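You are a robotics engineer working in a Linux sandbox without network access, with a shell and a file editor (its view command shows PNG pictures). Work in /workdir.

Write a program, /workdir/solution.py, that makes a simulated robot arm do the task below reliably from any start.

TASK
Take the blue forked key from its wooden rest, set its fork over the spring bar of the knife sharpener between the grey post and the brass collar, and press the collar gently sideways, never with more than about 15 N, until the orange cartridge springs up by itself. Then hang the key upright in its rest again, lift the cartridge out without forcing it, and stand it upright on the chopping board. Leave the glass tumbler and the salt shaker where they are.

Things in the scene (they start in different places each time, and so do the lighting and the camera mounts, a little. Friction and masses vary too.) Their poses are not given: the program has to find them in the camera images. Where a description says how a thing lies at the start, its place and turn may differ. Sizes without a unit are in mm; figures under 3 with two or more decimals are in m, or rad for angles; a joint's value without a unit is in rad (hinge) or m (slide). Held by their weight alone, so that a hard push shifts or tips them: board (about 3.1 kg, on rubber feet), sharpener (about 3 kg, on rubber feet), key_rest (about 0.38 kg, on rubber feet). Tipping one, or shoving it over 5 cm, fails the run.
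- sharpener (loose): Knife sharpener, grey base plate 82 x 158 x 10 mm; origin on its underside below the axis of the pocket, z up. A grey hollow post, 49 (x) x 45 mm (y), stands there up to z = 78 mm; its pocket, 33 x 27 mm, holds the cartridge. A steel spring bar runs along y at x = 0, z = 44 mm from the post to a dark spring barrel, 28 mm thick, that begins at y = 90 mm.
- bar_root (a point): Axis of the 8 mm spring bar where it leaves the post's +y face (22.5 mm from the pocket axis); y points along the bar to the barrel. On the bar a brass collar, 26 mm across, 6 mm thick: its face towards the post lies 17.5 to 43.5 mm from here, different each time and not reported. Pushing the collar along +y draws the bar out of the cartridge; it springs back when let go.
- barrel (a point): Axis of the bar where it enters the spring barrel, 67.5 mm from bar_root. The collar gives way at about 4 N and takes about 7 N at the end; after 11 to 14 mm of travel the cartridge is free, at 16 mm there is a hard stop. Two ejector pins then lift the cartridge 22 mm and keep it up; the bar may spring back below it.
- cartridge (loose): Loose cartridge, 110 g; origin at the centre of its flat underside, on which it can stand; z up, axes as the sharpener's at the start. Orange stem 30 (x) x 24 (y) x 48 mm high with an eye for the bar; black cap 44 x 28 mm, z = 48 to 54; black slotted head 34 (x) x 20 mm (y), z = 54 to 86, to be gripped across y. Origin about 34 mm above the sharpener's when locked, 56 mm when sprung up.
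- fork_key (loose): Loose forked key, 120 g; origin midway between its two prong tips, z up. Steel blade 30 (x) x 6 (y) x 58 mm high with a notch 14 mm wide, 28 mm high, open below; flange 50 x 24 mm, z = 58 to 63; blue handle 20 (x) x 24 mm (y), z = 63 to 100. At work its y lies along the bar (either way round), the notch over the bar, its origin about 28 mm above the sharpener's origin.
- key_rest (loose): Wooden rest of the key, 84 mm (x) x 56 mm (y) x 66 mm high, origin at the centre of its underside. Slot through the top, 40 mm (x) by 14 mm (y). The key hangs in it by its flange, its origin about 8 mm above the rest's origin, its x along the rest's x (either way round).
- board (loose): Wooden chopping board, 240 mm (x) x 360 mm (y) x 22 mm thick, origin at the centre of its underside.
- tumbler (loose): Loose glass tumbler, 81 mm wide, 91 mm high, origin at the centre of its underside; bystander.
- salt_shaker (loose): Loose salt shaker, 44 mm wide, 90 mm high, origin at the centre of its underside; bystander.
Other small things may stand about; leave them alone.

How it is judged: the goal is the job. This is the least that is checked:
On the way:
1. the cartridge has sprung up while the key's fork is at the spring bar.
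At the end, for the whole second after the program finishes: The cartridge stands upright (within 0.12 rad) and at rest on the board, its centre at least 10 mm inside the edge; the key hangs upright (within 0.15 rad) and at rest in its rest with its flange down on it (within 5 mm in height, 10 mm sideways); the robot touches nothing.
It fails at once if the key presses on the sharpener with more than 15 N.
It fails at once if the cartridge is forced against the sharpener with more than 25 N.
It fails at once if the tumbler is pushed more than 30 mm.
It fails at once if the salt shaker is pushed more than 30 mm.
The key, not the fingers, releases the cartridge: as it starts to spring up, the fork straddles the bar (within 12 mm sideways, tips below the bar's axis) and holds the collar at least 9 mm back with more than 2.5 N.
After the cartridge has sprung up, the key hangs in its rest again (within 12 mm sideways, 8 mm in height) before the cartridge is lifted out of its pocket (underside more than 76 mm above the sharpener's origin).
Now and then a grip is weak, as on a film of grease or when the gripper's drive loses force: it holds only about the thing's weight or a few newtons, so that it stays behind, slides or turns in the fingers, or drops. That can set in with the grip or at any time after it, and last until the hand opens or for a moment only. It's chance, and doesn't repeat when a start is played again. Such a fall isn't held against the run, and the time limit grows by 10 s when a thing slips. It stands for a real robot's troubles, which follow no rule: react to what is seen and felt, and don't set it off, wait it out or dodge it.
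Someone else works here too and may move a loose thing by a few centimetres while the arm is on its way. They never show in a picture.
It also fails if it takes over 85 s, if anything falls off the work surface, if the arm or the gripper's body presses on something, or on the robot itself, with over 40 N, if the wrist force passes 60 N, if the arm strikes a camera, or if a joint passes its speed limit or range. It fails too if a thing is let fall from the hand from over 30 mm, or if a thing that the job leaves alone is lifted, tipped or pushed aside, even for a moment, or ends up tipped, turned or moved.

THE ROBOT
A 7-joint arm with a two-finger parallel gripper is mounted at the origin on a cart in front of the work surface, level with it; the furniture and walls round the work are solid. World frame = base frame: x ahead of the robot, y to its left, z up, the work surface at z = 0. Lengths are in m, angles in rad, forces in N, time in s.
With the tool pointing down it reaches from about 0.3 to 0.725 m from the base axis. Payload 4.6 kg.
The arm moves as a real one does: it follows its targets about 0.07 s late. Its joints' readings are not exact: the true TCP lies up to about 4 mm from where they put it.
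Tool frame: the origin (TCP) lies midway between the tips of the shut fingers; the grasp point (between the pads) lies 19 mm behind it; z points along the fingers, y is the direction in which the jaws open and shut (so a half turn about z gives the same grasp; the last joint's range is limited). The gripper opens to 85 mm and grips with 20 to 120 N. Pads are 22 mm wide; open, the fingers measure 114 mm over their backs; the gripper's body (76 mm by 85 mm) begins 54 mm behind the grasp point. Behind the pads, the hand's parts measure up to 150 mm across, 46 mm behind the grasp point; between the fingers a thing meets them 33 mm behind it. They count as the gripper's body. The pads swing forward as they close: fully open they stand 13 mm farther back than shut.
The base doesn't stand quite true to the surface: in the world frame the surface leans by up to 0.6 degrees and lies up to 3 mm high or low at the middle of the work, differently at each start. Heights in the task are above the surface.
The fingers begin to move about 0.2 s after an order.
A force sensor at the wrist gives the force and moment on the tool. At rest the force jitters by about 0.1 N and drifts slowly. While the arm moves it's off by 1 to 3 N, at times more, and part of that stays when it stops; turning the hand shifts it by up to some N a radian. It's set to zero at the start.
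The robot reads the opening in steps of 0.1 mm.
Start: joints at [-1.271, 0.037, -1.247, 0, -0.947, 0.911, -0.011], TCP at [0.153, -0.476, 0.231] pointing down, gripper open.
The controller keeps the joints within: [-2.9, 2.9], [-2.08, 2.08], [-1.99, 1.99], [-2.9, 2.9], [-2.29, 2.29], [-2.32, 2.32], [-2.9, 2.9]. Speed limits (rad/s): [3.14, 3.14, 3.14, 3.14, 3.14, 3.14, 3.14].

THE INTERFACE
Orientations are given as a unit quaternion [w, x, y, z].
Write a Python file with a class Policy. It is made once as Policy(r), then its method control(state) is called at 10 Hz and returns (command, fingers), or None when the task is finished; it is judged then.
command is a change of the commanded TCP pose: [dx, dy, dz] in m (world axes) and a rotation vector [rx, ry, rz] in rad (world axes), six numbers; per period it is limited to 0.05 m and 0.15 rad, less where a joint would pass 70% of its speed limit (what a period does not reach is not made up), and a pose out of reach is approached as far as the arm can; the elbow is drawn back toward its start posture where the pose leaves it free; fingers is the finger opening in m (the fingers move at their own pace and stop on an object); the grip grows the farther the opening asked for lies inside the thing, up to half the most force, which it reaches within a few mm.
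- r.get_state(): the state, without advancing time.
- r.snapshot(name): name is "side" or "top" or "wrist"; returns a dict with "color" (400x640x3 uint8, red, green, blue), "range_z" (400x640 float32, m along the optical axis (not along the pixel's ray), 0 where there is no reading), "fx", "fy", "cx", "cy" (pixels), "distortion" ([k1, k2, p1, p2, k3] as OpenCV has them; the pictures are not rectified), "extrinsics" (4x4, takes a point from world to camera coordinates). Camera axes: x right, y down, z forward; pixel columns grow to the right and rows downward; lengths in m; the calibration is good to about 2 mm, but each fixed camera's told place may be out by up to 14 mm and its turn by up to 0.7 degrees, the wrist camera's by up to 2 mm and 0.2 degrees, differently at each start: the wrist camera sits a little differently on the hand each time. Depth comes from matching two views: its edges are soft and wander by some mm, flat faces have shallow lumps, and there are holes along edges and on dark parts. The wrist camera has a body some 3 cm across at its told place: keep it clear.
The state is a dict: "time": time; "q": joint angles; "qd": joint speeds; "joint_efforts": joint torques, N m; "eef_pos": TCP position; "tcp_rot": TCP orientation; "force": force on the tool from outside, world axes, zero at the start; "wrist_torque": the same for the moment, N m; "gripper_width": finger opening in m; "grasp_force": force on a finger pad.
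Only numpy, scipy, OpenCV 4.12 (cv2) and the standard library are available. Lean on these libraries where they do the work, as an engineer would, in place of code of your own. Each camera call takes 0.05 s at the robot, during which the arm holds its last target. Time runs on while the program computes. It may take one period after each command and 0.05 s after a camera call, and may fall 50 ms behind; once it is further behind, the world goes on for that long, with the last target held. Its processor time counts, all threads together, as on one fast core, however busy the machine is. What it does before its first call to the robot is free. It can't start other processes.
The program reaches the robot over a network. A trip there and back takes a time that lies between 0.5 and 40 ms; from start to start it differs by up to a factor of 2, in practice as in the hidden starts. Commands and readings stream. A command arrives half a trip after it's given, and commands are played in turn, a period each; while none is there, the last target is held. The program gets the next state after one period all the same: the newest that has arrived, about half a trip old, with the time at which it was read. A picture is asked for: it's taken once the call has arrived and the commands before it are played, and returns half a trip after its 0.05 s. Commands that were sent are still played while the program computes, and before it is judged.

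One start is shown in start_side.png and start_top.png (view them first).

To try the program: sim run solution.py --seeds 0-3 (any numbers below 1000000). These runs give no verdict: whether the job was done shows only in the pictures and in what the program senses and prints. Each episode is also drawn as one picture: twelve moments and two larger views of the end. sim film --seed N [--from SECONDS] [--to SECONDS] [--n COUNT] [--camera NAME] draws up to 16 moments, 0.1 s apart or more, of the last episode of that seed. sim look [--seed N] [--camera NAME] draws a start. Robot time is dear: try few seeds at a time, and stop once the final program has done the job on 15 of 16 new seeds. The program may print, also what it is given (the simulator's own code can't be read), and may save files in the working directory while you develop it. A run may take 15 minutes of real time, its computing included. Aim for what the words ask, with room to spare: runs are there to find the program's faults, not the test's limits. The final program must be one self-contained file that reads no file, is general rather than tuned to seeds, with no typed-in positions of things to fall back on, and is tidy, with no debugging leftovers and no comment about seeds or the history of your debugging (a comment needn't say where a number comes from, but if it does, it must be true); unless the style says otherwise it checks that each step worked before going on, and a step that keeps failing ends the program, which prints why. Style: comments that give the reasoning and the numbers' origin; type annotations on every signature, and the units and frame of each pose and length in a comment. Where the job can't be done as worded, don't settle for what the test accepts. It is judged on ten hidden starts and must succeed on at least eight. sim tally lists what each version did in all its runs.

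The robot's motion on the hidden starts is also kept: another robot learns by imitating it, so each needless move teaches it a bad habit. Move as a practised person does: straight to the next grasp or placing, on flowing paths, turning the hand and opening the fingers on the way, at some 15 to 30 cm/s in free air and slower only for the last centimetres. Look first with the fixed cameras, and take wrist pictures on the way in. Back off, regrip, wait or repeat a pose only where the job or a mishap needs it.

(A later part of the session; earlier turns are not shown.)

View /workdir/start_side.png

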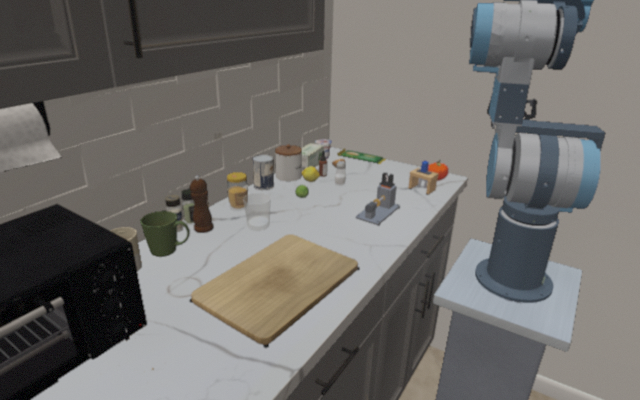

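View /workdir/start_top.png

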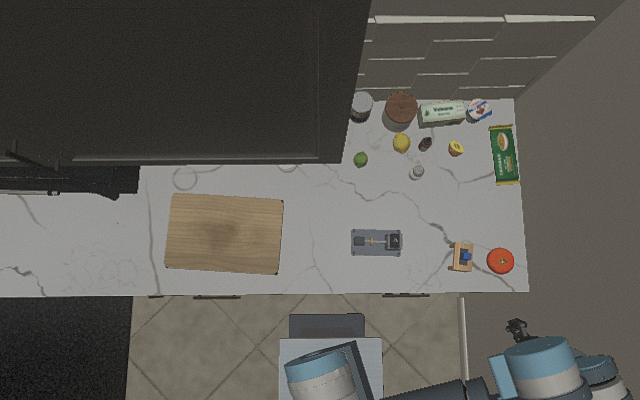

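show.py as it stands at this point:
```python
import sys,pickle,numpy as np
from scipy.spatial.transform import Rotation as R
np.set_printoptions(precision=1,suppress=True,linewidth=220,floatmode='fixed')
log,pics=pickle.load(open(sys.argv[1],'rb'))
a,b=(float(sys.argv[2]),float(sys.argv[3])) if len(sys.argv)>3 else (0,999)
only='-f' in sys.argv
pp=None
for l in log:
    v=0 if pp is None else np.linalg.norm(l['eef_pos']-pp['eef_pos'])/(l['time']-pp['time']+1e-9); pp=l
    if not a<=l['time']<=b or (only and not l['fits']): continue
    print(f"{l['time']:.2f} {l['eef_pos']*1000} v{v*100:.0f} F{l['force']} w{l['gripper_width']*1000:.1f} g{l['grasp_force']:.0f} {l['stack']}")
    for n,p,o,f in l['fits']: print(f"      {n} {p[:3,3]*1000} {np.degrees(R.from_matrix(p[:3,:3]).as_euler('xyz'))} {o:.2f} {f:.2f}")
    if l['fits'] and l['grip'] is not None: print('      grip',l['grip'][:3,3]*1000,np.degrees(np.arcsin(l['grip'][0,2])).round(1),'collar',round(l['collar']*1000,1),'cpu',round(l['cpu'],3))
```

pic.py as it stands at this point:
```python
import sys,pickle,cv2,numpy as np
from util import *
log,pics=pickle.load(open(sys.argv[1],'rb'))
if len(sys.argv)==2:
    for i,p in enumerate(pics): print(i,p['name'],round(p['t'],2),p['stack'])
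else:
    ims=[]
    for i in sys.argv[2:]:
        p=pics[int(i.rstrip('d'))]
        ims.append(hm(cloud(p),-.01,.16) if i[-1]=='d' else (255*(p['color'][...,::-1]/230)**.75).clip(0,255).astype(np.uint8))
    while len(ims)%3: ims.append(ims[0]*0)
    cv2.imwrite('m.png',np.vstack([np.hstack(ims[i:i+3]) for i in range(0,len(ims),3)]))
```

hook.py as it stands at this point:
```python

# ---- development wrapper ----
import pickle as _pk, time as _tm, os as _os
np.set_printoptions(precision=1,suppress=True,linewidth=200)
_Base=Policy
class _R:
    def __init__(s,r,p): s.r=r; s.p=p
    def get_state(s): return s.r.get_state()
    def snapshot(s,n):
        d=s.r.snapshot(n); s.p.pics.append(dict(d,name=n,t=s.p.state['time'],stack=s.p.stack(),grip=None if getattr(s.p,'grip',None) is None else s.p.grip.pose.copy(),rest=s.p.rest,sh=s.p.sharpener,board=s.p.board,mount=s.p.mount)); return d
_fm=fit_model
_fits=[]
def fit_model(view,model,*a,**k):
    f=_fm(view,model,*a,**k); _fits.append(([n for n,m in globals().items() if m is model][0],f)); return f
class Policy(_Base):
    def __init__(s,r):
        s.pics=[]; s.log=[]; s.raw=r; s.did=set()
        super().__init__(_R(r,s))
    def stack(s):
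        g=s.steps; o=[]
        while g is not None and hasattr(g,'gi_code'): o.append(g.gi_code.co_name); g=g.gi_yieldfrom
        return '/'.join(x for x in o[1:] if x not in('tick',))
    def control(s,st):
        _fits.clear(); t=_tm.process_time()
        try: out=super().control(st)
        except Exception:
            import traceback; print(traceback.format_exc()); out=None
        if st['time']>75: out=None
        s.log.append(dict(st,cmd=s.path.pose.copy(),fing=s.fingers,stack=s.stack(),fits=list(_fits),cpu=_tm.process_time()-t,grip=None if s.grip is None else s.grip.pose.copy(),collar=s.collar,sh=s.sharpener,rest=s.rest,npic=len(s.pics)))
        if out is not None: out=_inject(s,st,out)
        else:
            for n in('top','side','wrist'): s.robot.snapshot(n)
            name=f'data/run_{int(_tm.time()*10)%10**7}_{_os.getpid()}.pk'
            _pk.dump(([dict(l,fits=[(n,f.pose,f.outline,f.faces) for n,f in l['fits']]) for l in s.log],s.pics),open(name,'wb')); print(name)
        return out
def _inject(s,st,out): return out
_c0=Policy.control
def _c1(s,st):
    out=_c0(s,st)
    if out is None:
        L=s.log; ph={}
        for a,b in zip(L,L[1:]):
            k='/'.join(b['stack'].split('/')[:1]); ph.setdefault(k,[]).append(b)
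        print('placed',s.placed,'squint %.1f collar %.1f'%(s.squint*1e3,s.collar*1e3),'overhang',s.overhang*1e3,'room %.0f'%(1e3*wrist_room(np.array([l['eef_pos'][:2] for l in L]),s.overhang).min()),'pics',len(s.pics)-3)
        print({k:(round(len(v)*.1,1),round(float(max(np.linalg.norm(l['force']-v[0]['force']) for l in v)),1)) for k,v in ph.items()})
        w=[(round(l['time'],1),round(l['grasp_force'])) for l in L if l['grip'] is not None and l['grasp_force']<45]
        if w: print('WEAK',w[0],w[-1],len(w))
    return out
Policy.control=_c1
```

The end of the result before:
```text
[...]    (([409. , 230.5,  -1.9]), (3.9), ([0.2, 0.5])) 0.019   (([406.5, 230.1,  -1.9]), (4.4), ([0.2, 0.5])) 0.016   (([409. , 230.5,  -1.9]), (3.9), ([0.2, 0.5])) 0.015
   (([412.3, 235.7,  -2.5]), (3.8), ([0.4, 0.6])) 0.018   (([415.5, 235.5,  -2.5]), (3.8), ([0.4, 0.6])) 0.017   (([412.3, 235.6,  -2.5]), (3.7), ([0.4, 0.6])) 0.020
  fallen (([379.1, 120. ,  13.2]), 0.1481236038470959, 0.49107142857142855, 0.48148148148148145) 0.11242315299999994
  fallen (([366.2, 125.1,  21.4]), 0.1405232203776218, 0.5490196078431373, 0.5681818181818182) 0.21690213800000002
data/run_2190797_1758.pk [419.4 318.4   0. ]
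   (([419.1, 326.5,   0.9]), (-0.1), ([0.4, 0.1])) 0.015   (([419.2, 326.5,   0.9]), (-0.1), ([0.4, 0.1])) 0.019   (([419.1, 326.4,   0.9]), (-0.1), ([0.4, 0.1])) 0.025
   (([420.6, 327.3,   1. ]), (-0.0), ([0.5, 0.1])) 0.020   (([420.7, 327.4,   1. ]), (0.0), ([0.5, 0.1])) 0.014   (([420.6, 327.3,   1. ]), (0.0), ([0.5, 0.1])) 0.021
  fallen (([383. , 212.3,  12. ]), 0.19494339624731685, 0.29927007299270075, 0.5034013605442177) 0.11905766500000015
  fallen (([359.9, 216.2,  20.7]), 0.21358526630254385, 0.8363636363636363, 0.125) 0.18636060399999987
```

```bash
cd /workdir; cat > mk.sh <<'E'
#!/bin/bash
# usage: mk.sh out "[(step, tick, nticks, extra_mm), ...]"
(cat solution.py hook.py; cat <<X
_EV=$2
def _inject(s,st,out):
    top=s.stack().split('/')[0]
    if not hasattr(s,'cnt'): s.cnt={}
    s.cnt[top]=s.cnt.get(top,0)+1
    for step,t,n,w in _EV:
        if top==step and t<=s.cnt[top]<t+n and s.grip is not None: return out[0],w*1e-3
    return out
X
) > $1
E
chmod +x mk.sh; sed -i "s/wrist_room(np.array(\[l\['eef_pos'\]\[:2\] for l in L\]),s.overhang)/cabinet_room(np.array([coords_of(l['cmd']) for l in L]),s.cabinet)/; s/'overhang',s.overhang\*1e3,//" hook.py
./mk.sh dev.py "[('unlock',5,3,23),('place_cartridge',8,3,23)]"; sim run dev.py --seeds 3,8
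```

```text
seed 3: stopped at 0.07 s: the program stopped with an error, or used up its computing time (0.07 s)
  peaks (forces smoothed over 0.04 s; joint_speed as a share of its limit): {'wrist_N': 0.03, 'joint_speed': 0.0}
  printed:
    Traceback (most recent call last):
      File "/workdir/dev.py", line 1396, in __init__
        super().__init__(_R(r,s))
        ~~~~~~~~~~~~~~~~^^^^^^^^^
      File "/workdir/dev.py", line 843, in __init__
        self.top = View(r.snapshot("top"))
                        ~~~~~~~~~~^^^^^^^
      File "/workdir/dev.py", line 1388, in snapshot
        d=s.r.snapshot(n); s.p.pics.append(dict(d,name=n,t=s.p.state['time'],stack=s.p.stack(),grip=None if getattr(s.p,'grip',None) is None else s.p.grip.pose.copy(),rest=s.p.rest,sh=s.p.sharpener,board=s.p.board,mount=s.p.mount)); return d
                                                                                   ~~~~~~~~~^^
      File "/workdir/dev.py", line 1398, in stack
        g=s.steps; o=[]
          ^^^^^^^
    AttributeError: 'Policy' object has no attribute 'steps'
seed 8: stopped at 0.07 s: the program stopped with an error, or used up its computing time (0.07 s)
  peaks (forces smoothed over 0.04 s; joint_speed as a share of its limit): {'wrist_N': 0.03, 'joint_speed': 0.0}
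  printed:
    Traceback (most recent call last):
      File "/workdir/dev.py", line 1396, in __init__
        super().__init__(_R(r,s))
        ~~~~~~~~~~~~~~~~^^^^^^^^^
      File "/workdir/dev.py", line 843, in __init__
        self.top = View(r.snapshot("top"))
                        ~~~~~~~~~~^^^^^^^
      File "/workdir/dev.py", line 1388, in snapshot
        d=s.r.snapshot(n); s.p.pics.append(dict(d,name=n,t=s.p.state['time'],stack=s.p.stack(),grip=None if getattr(s.p,'grip',None) is None else s.p.grip.pose.copy(),rest=s.p.rest,sh=s.p.sharpener,board=s.p.board,mount=s.p.mount)); return d
                                                                                   ~~~~~~~~~^^
      File "/workdir/dev.py", line 1398, in stack
        g=s.steps; o=[]
          ^^^^^^^
    AttributeError: 'Policy' object has no attribute 'steps'
2 run
```

```bash
cd /workdir; wc -l solution.py; grep -E "^(def|class) " solution.py | awk '{print $2}' | cut -d'(' -f1 | sort | uniq -d
sed -i "s/g=s.steps; o=\[\]/g=getattr(s,'steps',None); o=[]/; s/rest=s.p.rest,sh=s.p.sharpener,board=s.p.board,mount=s.p.mount/**{k:getattr(s.p,a,None) for k,a in dict(rest='rest',sh='sharpener',board='board',mount='mount',fallen='fallen').items()}/" hook.py
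./mk.sh dev.py "[('unlock',5,3,23),('place_cartridge',8,3,23)]"; sim run dev.py --seeds 3,8
```

```text
1378 solution.py
seed 3: ran (23.4 s, 0.69 s of it while the program computed)
  peaks (forces smoothed over 0.04 s; joint_speed as a share of its limit): {'wrist_N': 7.19, 'joint_speed': 0.24}
  printed:
    4.3 s, unlock: the key has slipped too far to press with
    4.7 s, back_off: the key slid out of the fingers
    8.7 s, fetch: the key is nowhere to be seen
    13.1 s, fetch: the key is nowhere to be seen
    17.4 s, fetch: the key is nowhere to be seen
    Stopped: fetch failed 4 times; last: the key is nowhere to be seen
    data/run_2199771_2134.pk
    placed False squint -2.1 collar 40.0 room 80 pics 18
    {'take_key': (3.2, 7.2), 'unlock': (0.7, 2.9), 'back_off': (2.2, 2.8), 'fetch': (13.8, 2.9), '': (0.1, 0.0)}
    WEAK (4.3, 0) (4.6, 0) 3
seed 8: stopped at 56.73 s: the arm or the gripper's body pressed on something with over 40 N (arm wrist1 on upper_big_c4) (56.73 s, 1.44 s of it while the program computed)
  peaks (forces smoothed over 0.04 s; joint_speed as a share of its limit): {'wrist_N': 12.99, 'joint_speed': 0.45}; upsets: ['board was moved 16 mm at 50.5 s']
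  printed:
    3.0 s, take_key: something is in the way
    3.5 s, back_off: the key slid out of the fingers
    6.7 s, take_key: something is in the way
    8.8 s, unlock: the key has slipped too far to press with
    9.2 s, back_off: the key slid out of the fingers
    24.6 s, take_key: something is in the way
    41.0 s, take_cartridge: the cartridge slid out of the fingers
    45.6 s, place_cartridge: the cartridge slid out of the fingers
    54.1 s, fetch: the fingers get no firm hold on the cartridge
seed 3 drawn, picture: /workdir/pics/film_19_3.png
seed 8 drawn, picture: /workdir/pics/film_19_8.png
2 run
```

```bash
cd /workdir; python3 show.py data/run_2199771* 2.5 9 | cut -c1-120 | head -120; python3 pic.py data/run_2199771* 5 6 7 8 9 10; sim film --seed 8 --from 8 --to 24 --n 16 --camera side;  sim film --seed 8 --from 41 --to 56.7 --n 16 --camera side
```

View /workdir/m.png

View /workdir/pics/film_19_8.png

```text
2.56 [ 544.4 -419.4  101.6] v11 F[-0.3 -0.1  0.4] w46.0 g0 take_key/take/finish
2.66 [ 544.2 -419.3   90.1] v11 F[ 1.1 -0.2 -1.3] w46.0 g0 take_key/take/close_on
2.76 [ 544.1 -419.1   79.5] v11 F[ 0.6 -0.1 -0.1] w46.0 g0 take_key/take/close_on
2.86 [ 543.9 -419.1   72.4] v7 F[ 0.5 -0.7 -0.7] w46.0 g0 take_key/take/close_on
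2.96 [ 543.9 -419.3   70.3] v2 F[ 0.3 -0.6 -0.4] w35.3 g0 take_key/take/close_on
3.06 [ 544.0 -419.5   70.3] v0 F[-1.2 -0.2  0.5] w20.2 g1 take_key/take/close_on
3.16 [ 544.0 -419.6   70.4] v0 F[-1.4  1.4  6.4] w19.2 g59 take_key/lift_out
3.26 [ 544.2 -419.7   70.9] v0 F[ 0.4 -0.4 -1.7] w19.2 g59 take_key/lift_out
3.36 [ 543.7 -419.4   75.6] v5 F[-0.1 -1.3 -3.3] w19.2 g59 take_key/lift_out
3.46 [ 543.7 -419.4   89.0] v13 F[-0.6 -0.2 -2.6] w19.2 g59 take_key/lift_out
3.56 [ 544.0 -419.7  108.3] v19 F[-0.8  0.1 -1.2] w19.2 g59 unlock/travel
      KEY [ 546.6 -419.1   44.0] [0.4 0.0 1.9] 0.90 0.95
      grip [-0.6 -2.5 67.9] 0.4 collar 40.0 cpu 0.019
3.73 [ 543.9 -419.5  131.3] v14 F[ 0.8 -0.5 -3.4] w19.2 g59 unlock/travel
3.83 [ 541.7 -414.7  152.6] v22 F[ 1.3 -0.7 -2.0] w19.2 g59 unlock/travel
3.92 [ 539.9 -404.7  176.2] v26 F[ 1.5 -0.1  0.4] w19.2 g59 unlock/travel
4.03 [ 536.2 -389.0  195.2] v25 F[ 1.0 -1.9 -0.5] w19.2 g59 unlock/travel
4.12 [ 531.1 -368.4  206.5] v24 F[ 1.0 -0.6 -0.5] w19.2 g59 unlock/travel
4.22 [ 525.1 -344.2  210.0] v25 F[ 2.1 -0.4 -0.9] w19.2 g59 unlock/travel
4.33 [ 518.5 -317.6  210.0] v27 F[ 0.9 -1.2 -1.5] w23.0 g0 back_off/finish
      KEY [ 520.5 -315.7  139.6] [-4.8 -0.1  2.9] 0.44 0.14
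      KEY [ 520.0 -316.4  140.7] [-5.0 -0.1  2.9] 0.23 0.11
      KEY [ 520.5 -316.6  138.4] [-6.3 -0.1  2.9] 0.43 0.12
      KEY [ 519.5 -314.3  132.4] [-2.9 -0.1  2.9] 0.22 0.25
      KEY [ 519.6 -314.0  133.6] [-3.3 -0.1  2.9] 0.42 0.22
      KEY [ 519.7 -315.7  115.7] [-2.8 -0.1  2.9] 0.39 0.51
      KEY [ 519.6 -313.9  107.1] [-0.8 -0.1  2.9] 0.75 0.87
      grip [  0.6  -2.1 102.9] -0.6 collar 40.0 cpu 0.048
4.49 [ 513.0 -295.4  211.0] v14 F[ 0.1 -0.3 -0.8] w23.0 g0 back_off/finish
4.59 [ 513.0 -295.7  216.9] v6 F[ 0.7 -0.2 -0.8] w23.0 g0 back_off/finish
4.69 [ 512.9 -295.9  231.2] v14 F[ 0.7 -0.2 -0.0] w12.8 g0 back_off/open_fingers
4.79 [ 513.5 -296.4  244.7] v14 F[ 0.2 -0.4  1.1] w12.0 g0 back_off/open_fingers
4.89 [ 513.6 -296.5  245.1] v0 F[ 0.4  0.3 -0.5] w12.0 g0 back_off/open_fingers
4.99 [ 513.2 -296.3  244.6] v1 F[-0.4 -0.2 -0.3] w22.9 g0 back_off/finish
5.09 [ 513.1 -296.2  244.3] v0 F[ 0.2 -0.4 -0.1] w37.8 g0 back_off/finish
5.19 [ 513.0 -296.2  244.1] v0 F[ 0.3 -0.2 -0.2] w46.0 g0 back_off/finish
5.29 [ 513.0 -296.2  243.9] v0 F[ 0.3 -0.2 -0.4] w46.0 g0 back_off
5.39 [ 512.9 -296.2  243.8] v0 F[ 0.0 -0.2 -0.3] w46.0 g0 fetch/search/finish
5.49 [ 512.7 -296.0  242.5] v1 F[ 0.2 -0.2  0.0] w46.0 g0 fetch/search/finish
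5.59 [ 513.5 -296.6  235.4] v7 F[ 0.2 -0.3  0.3] w46.0 g0 fetch/search/finish
5.69 [ 514.3 -296.7  225.0] v10 F[-0.3  0.1 -0.1] w46.0 g0 fetch/search/finish
      REST [ 546.0 -419.6   -6.2] [0.0 0.0 1.7] 1.00 1.00
      HUNG_KEY [ 548.3 -423.8   -4.0] [0.0 0.0 2.9] 0.15 0.22
      HUNG_KEY [ 550.7 -424.5   -3.3] [0.0 0.0 2.0] 0.46 0.34
      KEY [ 514.2 -296.9  128.2] [1.3 0.3 0.2] 0.27 0.00
      KEY [ 497.6 -178.1    7.6] [ 94.0  -3.3 -34.4] 0.18 0.43
      KEY [ 497.8 -179.1    4.2] [ 91.5  -4.3 -35.3] 0.27 0.44
      KEY [ 476.4 -167.1    3.8] [ 91.8 -10.2 -18.2] 0.27 0.59
      KEY [ 479.2 -168.6    0.8] [ 88.4  -8.1 -19.2] 0.39 0.58
      KEY [ 536.7 -247.6    6.9] [ 91.9 -27.4 -90.6] 0.18 0.29
      KEY [ 538.1 -255.7   12.7] [  97.8  -48.1 -101.5] 0.50 0.40
      KEY [ 510.5 -187.7    3.0] [ 90.5   1.6 -44.5] 0.27 0.44
      KEY [ 510.6 -187.0   -0.4] [ 88.0   3.4 -44.3] 0.40 0.49
      KEY [ 532.2 -260.5   -4.1] [  83.4    5.6 -100.1] 0.09 0.49
      KEY [ 535.1 -253.4   -9.0] [ 80.8  12.8 -98.6] 0.26 0.44
      KEY [ 530.6 -224.7   -8.8] [ 81.6   1.7 -74.5] 0.21 0.50
      KEY [ 535.3 -225.1  -10.7] [ 80.9  -6.4 -74.2] 0.36 0.49
      KEY [ 521.5 -201.3   -5.6] [ 84.9  11.9 -58.2] 0.15 0.44
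      KEY [ 522.0 -198.8   -7.4] [ 83.8  23.5 -59.2] 0.37 0.43
      KEY [ 456.4 -162.1   -5.4] [ 84.8 -21.3  -1.5] 0.16 0.52
      KEY [ 455.1 -159.8   -6.8] [ 81.7 -29.6   3.6] 0.29 0.63
      KEY [ 505.3 -306.9  -14.2] [  78.7    6.6 -142.0] 0.04 0.50
      KEY [ 506.3 -309.2  -12.1] [  85.4    2.6 -141.8] 0.10 0.64
      KEY [ 525.8 -277.5  -10.8] [  79.5   12.1 -115.2] 0.03 0.30
      KEY [ 530.9 -272.7   -9.6] [  81.1   14.5 -112.3] 0.09 0.41
      KEY [ 419.6 -169.5  -15.3] [78.8 -3.0 22.4] 0.08 0.56
      KEY [ 423.7 -167.1  -16.8] [77.8 -4.5 18.2] 0.15 0.58
      KEY [ 396.1 -297.6  -15.2] [ 78.1   4.1 131.0] 0.04 0.43
      KEY [ 398.7 -298.1  -15.4] [ 78.9   2.2 132.0] 0.10 0.45
5.86 [ 514.8 -296.1  219.7] v3 F[ 0.1 -1.0 -0.3] w46.0 g0 fetch/search/finish
5.96 [ 514.8 -289.2  219.9] v7 F[ 0.5 -1.3 -0.1] w46.0 g0 fetch/search/finish
6.06 [ 513.7 -272.3  220.0] v17 F[-0.9 -2.3  0.5] w46.0 g0 fetch/search/finish
6.16 [ 512.6 -248.4  220.2] v24 F[-0.3 -2.4 -0.4] w46.0 g0 fetch/search/finish
6.26 [ 511.2 -220.2  220.4] v28 F[-0.4  2.1  0.1] w46.0 g0 fetch/search/finish
6.36 [ 509.7 -191.0  220.4] v29 F[ 0.4  1.6 -0.9] w46.0 g0 fetch/search/finish
6.46 [ 508.2 -164.5  220.5] v27 F[ 0.6 -0.8 -0.3] w46.0 g0 fetch/search/finish
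6.56 [ 507.1 -143.6  220.5] v21 F[ 0.0  0.6 -0.1] w46.0 g0 fetch/search/finish
6.66 [ 506.4 -131.1  220.5] v13 F[ 0.0  1.8 -0.6] w46.0 g0 fetch/search/finish
      REST [ 546.0 -419.6   -6.2] [0.0 0.0 1.7] 0.00 0.00
      REST [ 546.0 -419.6   -6.0] [  0.0   0.0 -15.5] 0.00 0.00
      REST [ 546.0 -419.6   -6.0] [  0.0   0.0 -15.5] 0.00 0.00
      KEY [ 515.0 -296.8  128.4] [-0.8  0.0  3.0] 0.00 0.00
      KEY [ 497.6 -179.9   -2.8] [ 85.7  -4.5 -32.4] 0.13 0.34
      KEY [ 496.0 -178.1   -3.8] [ 85.1  -1.8 -32.4] 0.19 0.34
      KEY [ 456.2 -334.8   -3.6] [ 84.9  13.5 179.6] 0.15 0.31
      KEY [ 454.9 -335.7  -20.4] [ 72.7  19.7 172.7] 0.07 0.38
      KEY [ 477.1 -167.4    2.3] [ 89.4 -13.9 -15.8] 0.15 0.56
      KEY [ 473.7 -163.3    0.5] [ 87.2 -13.4 -10.9] 0.25 0.59
      KEY [ 517.3 -302.9  -10.7] [  80.4    1.8 -131.8] 0.14 0.19
      KEY [ 520.5 -300.9  -18.2] [  76.2   10.6 -131.3] 0.18 0.77
      KEY [ 485.8 -326.4    1.5] [  88.6    6.6 -159.1] 0.09 0.19
      KEY [ 493.1 -324.0   -4.1] [  84.4   11.1 -154.8] 0.12 0.28
      KEY [ 531.6 -284.6    3.6] [  89.7    3.6 -114.8] 0.22 0.26
      KEY [ 532.7 -284.0    2.3] [  88.7    3.5 -114.5] 0.26 0.30
      KEY [ 533.9 -274.7   -9.3] [  80.7    2.9 -108.7] 0.18 0.24
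      KEY [ 535.5 -275.0  -11.4] [  80.3    5.0 -109.0] 0.27 0.55
      KEY [ 498.2 -317.8   -8.7] [  81.9    2.9 -148.3] 0.12 0.20
      KEY [ 501.5 -316.4  -22.3] [  73.4    6.4 -148.1] 0.12 0.70
      KEY [ 417.6 -323.8  -17.8] [ 75.7  12.3 151.3] 0.06 0.42
      KEY [ 418.8 -325.2  -23.1] [ 72.4   4.4 155.0] 0.10 0.57
      KEY [ 434.9 -333.1  -10.8] [ 80.1  21.8 163.1] 0.14 0.39
      KEY [ 426.5 -329.6  -19.7] [ 73.1  21.0 154.3] 0.12 0.50
      KEY [ 512.2 -189.8   -3.4] [ 84.7  -5.6 -42.5] 0.19 0.30
      KEY [ 510.5 -188.5   -7.8] [ 80.9  -8.0 -39.4] 0.27 0.26
      KEY [ 450.9 -165.0   -7.3] [ 81.5 -28.7   7.9] 0.22 0.63
      KEY [ 450.4 -166.5   -7.0] [ 79.9 -28.7  10.6] 0.24 0.55
6.97 [ 506.1 -127.6  220.2] v1 F[ 0.2  0.2 -0.3] w46.0 g0 fetch/search/finish
7.08 [ 505.8 -131.1  219.8] v4 F[ 0.4 -0.2 -0.1] w46.0 g0 fetch/search/finish
7.17 [ 505.9 -139.6  219.9] v9 F[-0.6 -0.1 -0.7] w46.0 g0 fetch/search/finish
7.28 [ 506.2 -152.8  220.1] v13 F[ 0.0  0.3 -0.8] w46.0 g0 fetch/search/finish
7.38 [ 506.4 -170.1  220.1] v17 F[-0.1  0.1  0.1] w46.0 g0 fetch/search/finish
7.47 [ 506.5 -190.9  220.1] v21 F[1.3 1.0 0.4] w46.0 g0 fetch/search/finish
7.58 [ 506.6 -214.7  220.1] v24 F[ 0.3  0.3 -0.8] w46.0 g0 fetch/search/finish
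7.67 [ 506.7 -240.8  220.1] v26 F[-0.5 -1.4 -0.0] w46.0 g0 fetch/search/finish
7.78 [ 506.9 -268.4  220.1] v28 F[-0.7 -2.4 -0.4] w46.0 g0 fetch/search/finish
7.88 [ 507.0 -296.6  220.1] v28 F[-0.1 -1.6  1.6] w46.0 g0 fetch/search/finish
7.97 [ 507.1 -324.7  220.1] v28 F[-0.8  0.2 -0.3] w46.0 g0 fetch/search/finish
8.07 [ 507.2 -351.7  220.0] v27 F[ 1.3 -0.9  0.4] w46.0 g0 fetch/search/finish
8.18 [ 507.2 -376.9  220.0] v25 F[ 0.6 -1.5 -0.6] w46.0 g0 fetch/search/finish
8.28 [ 507.3 -399.5  219.9] v23 F[-1.0  0.6  0.5] w46.0 g0 fetch/search/finish
picture: /workdir/pics/part_1_8.png
picture: /workdir/pics/part_2_8.png
```

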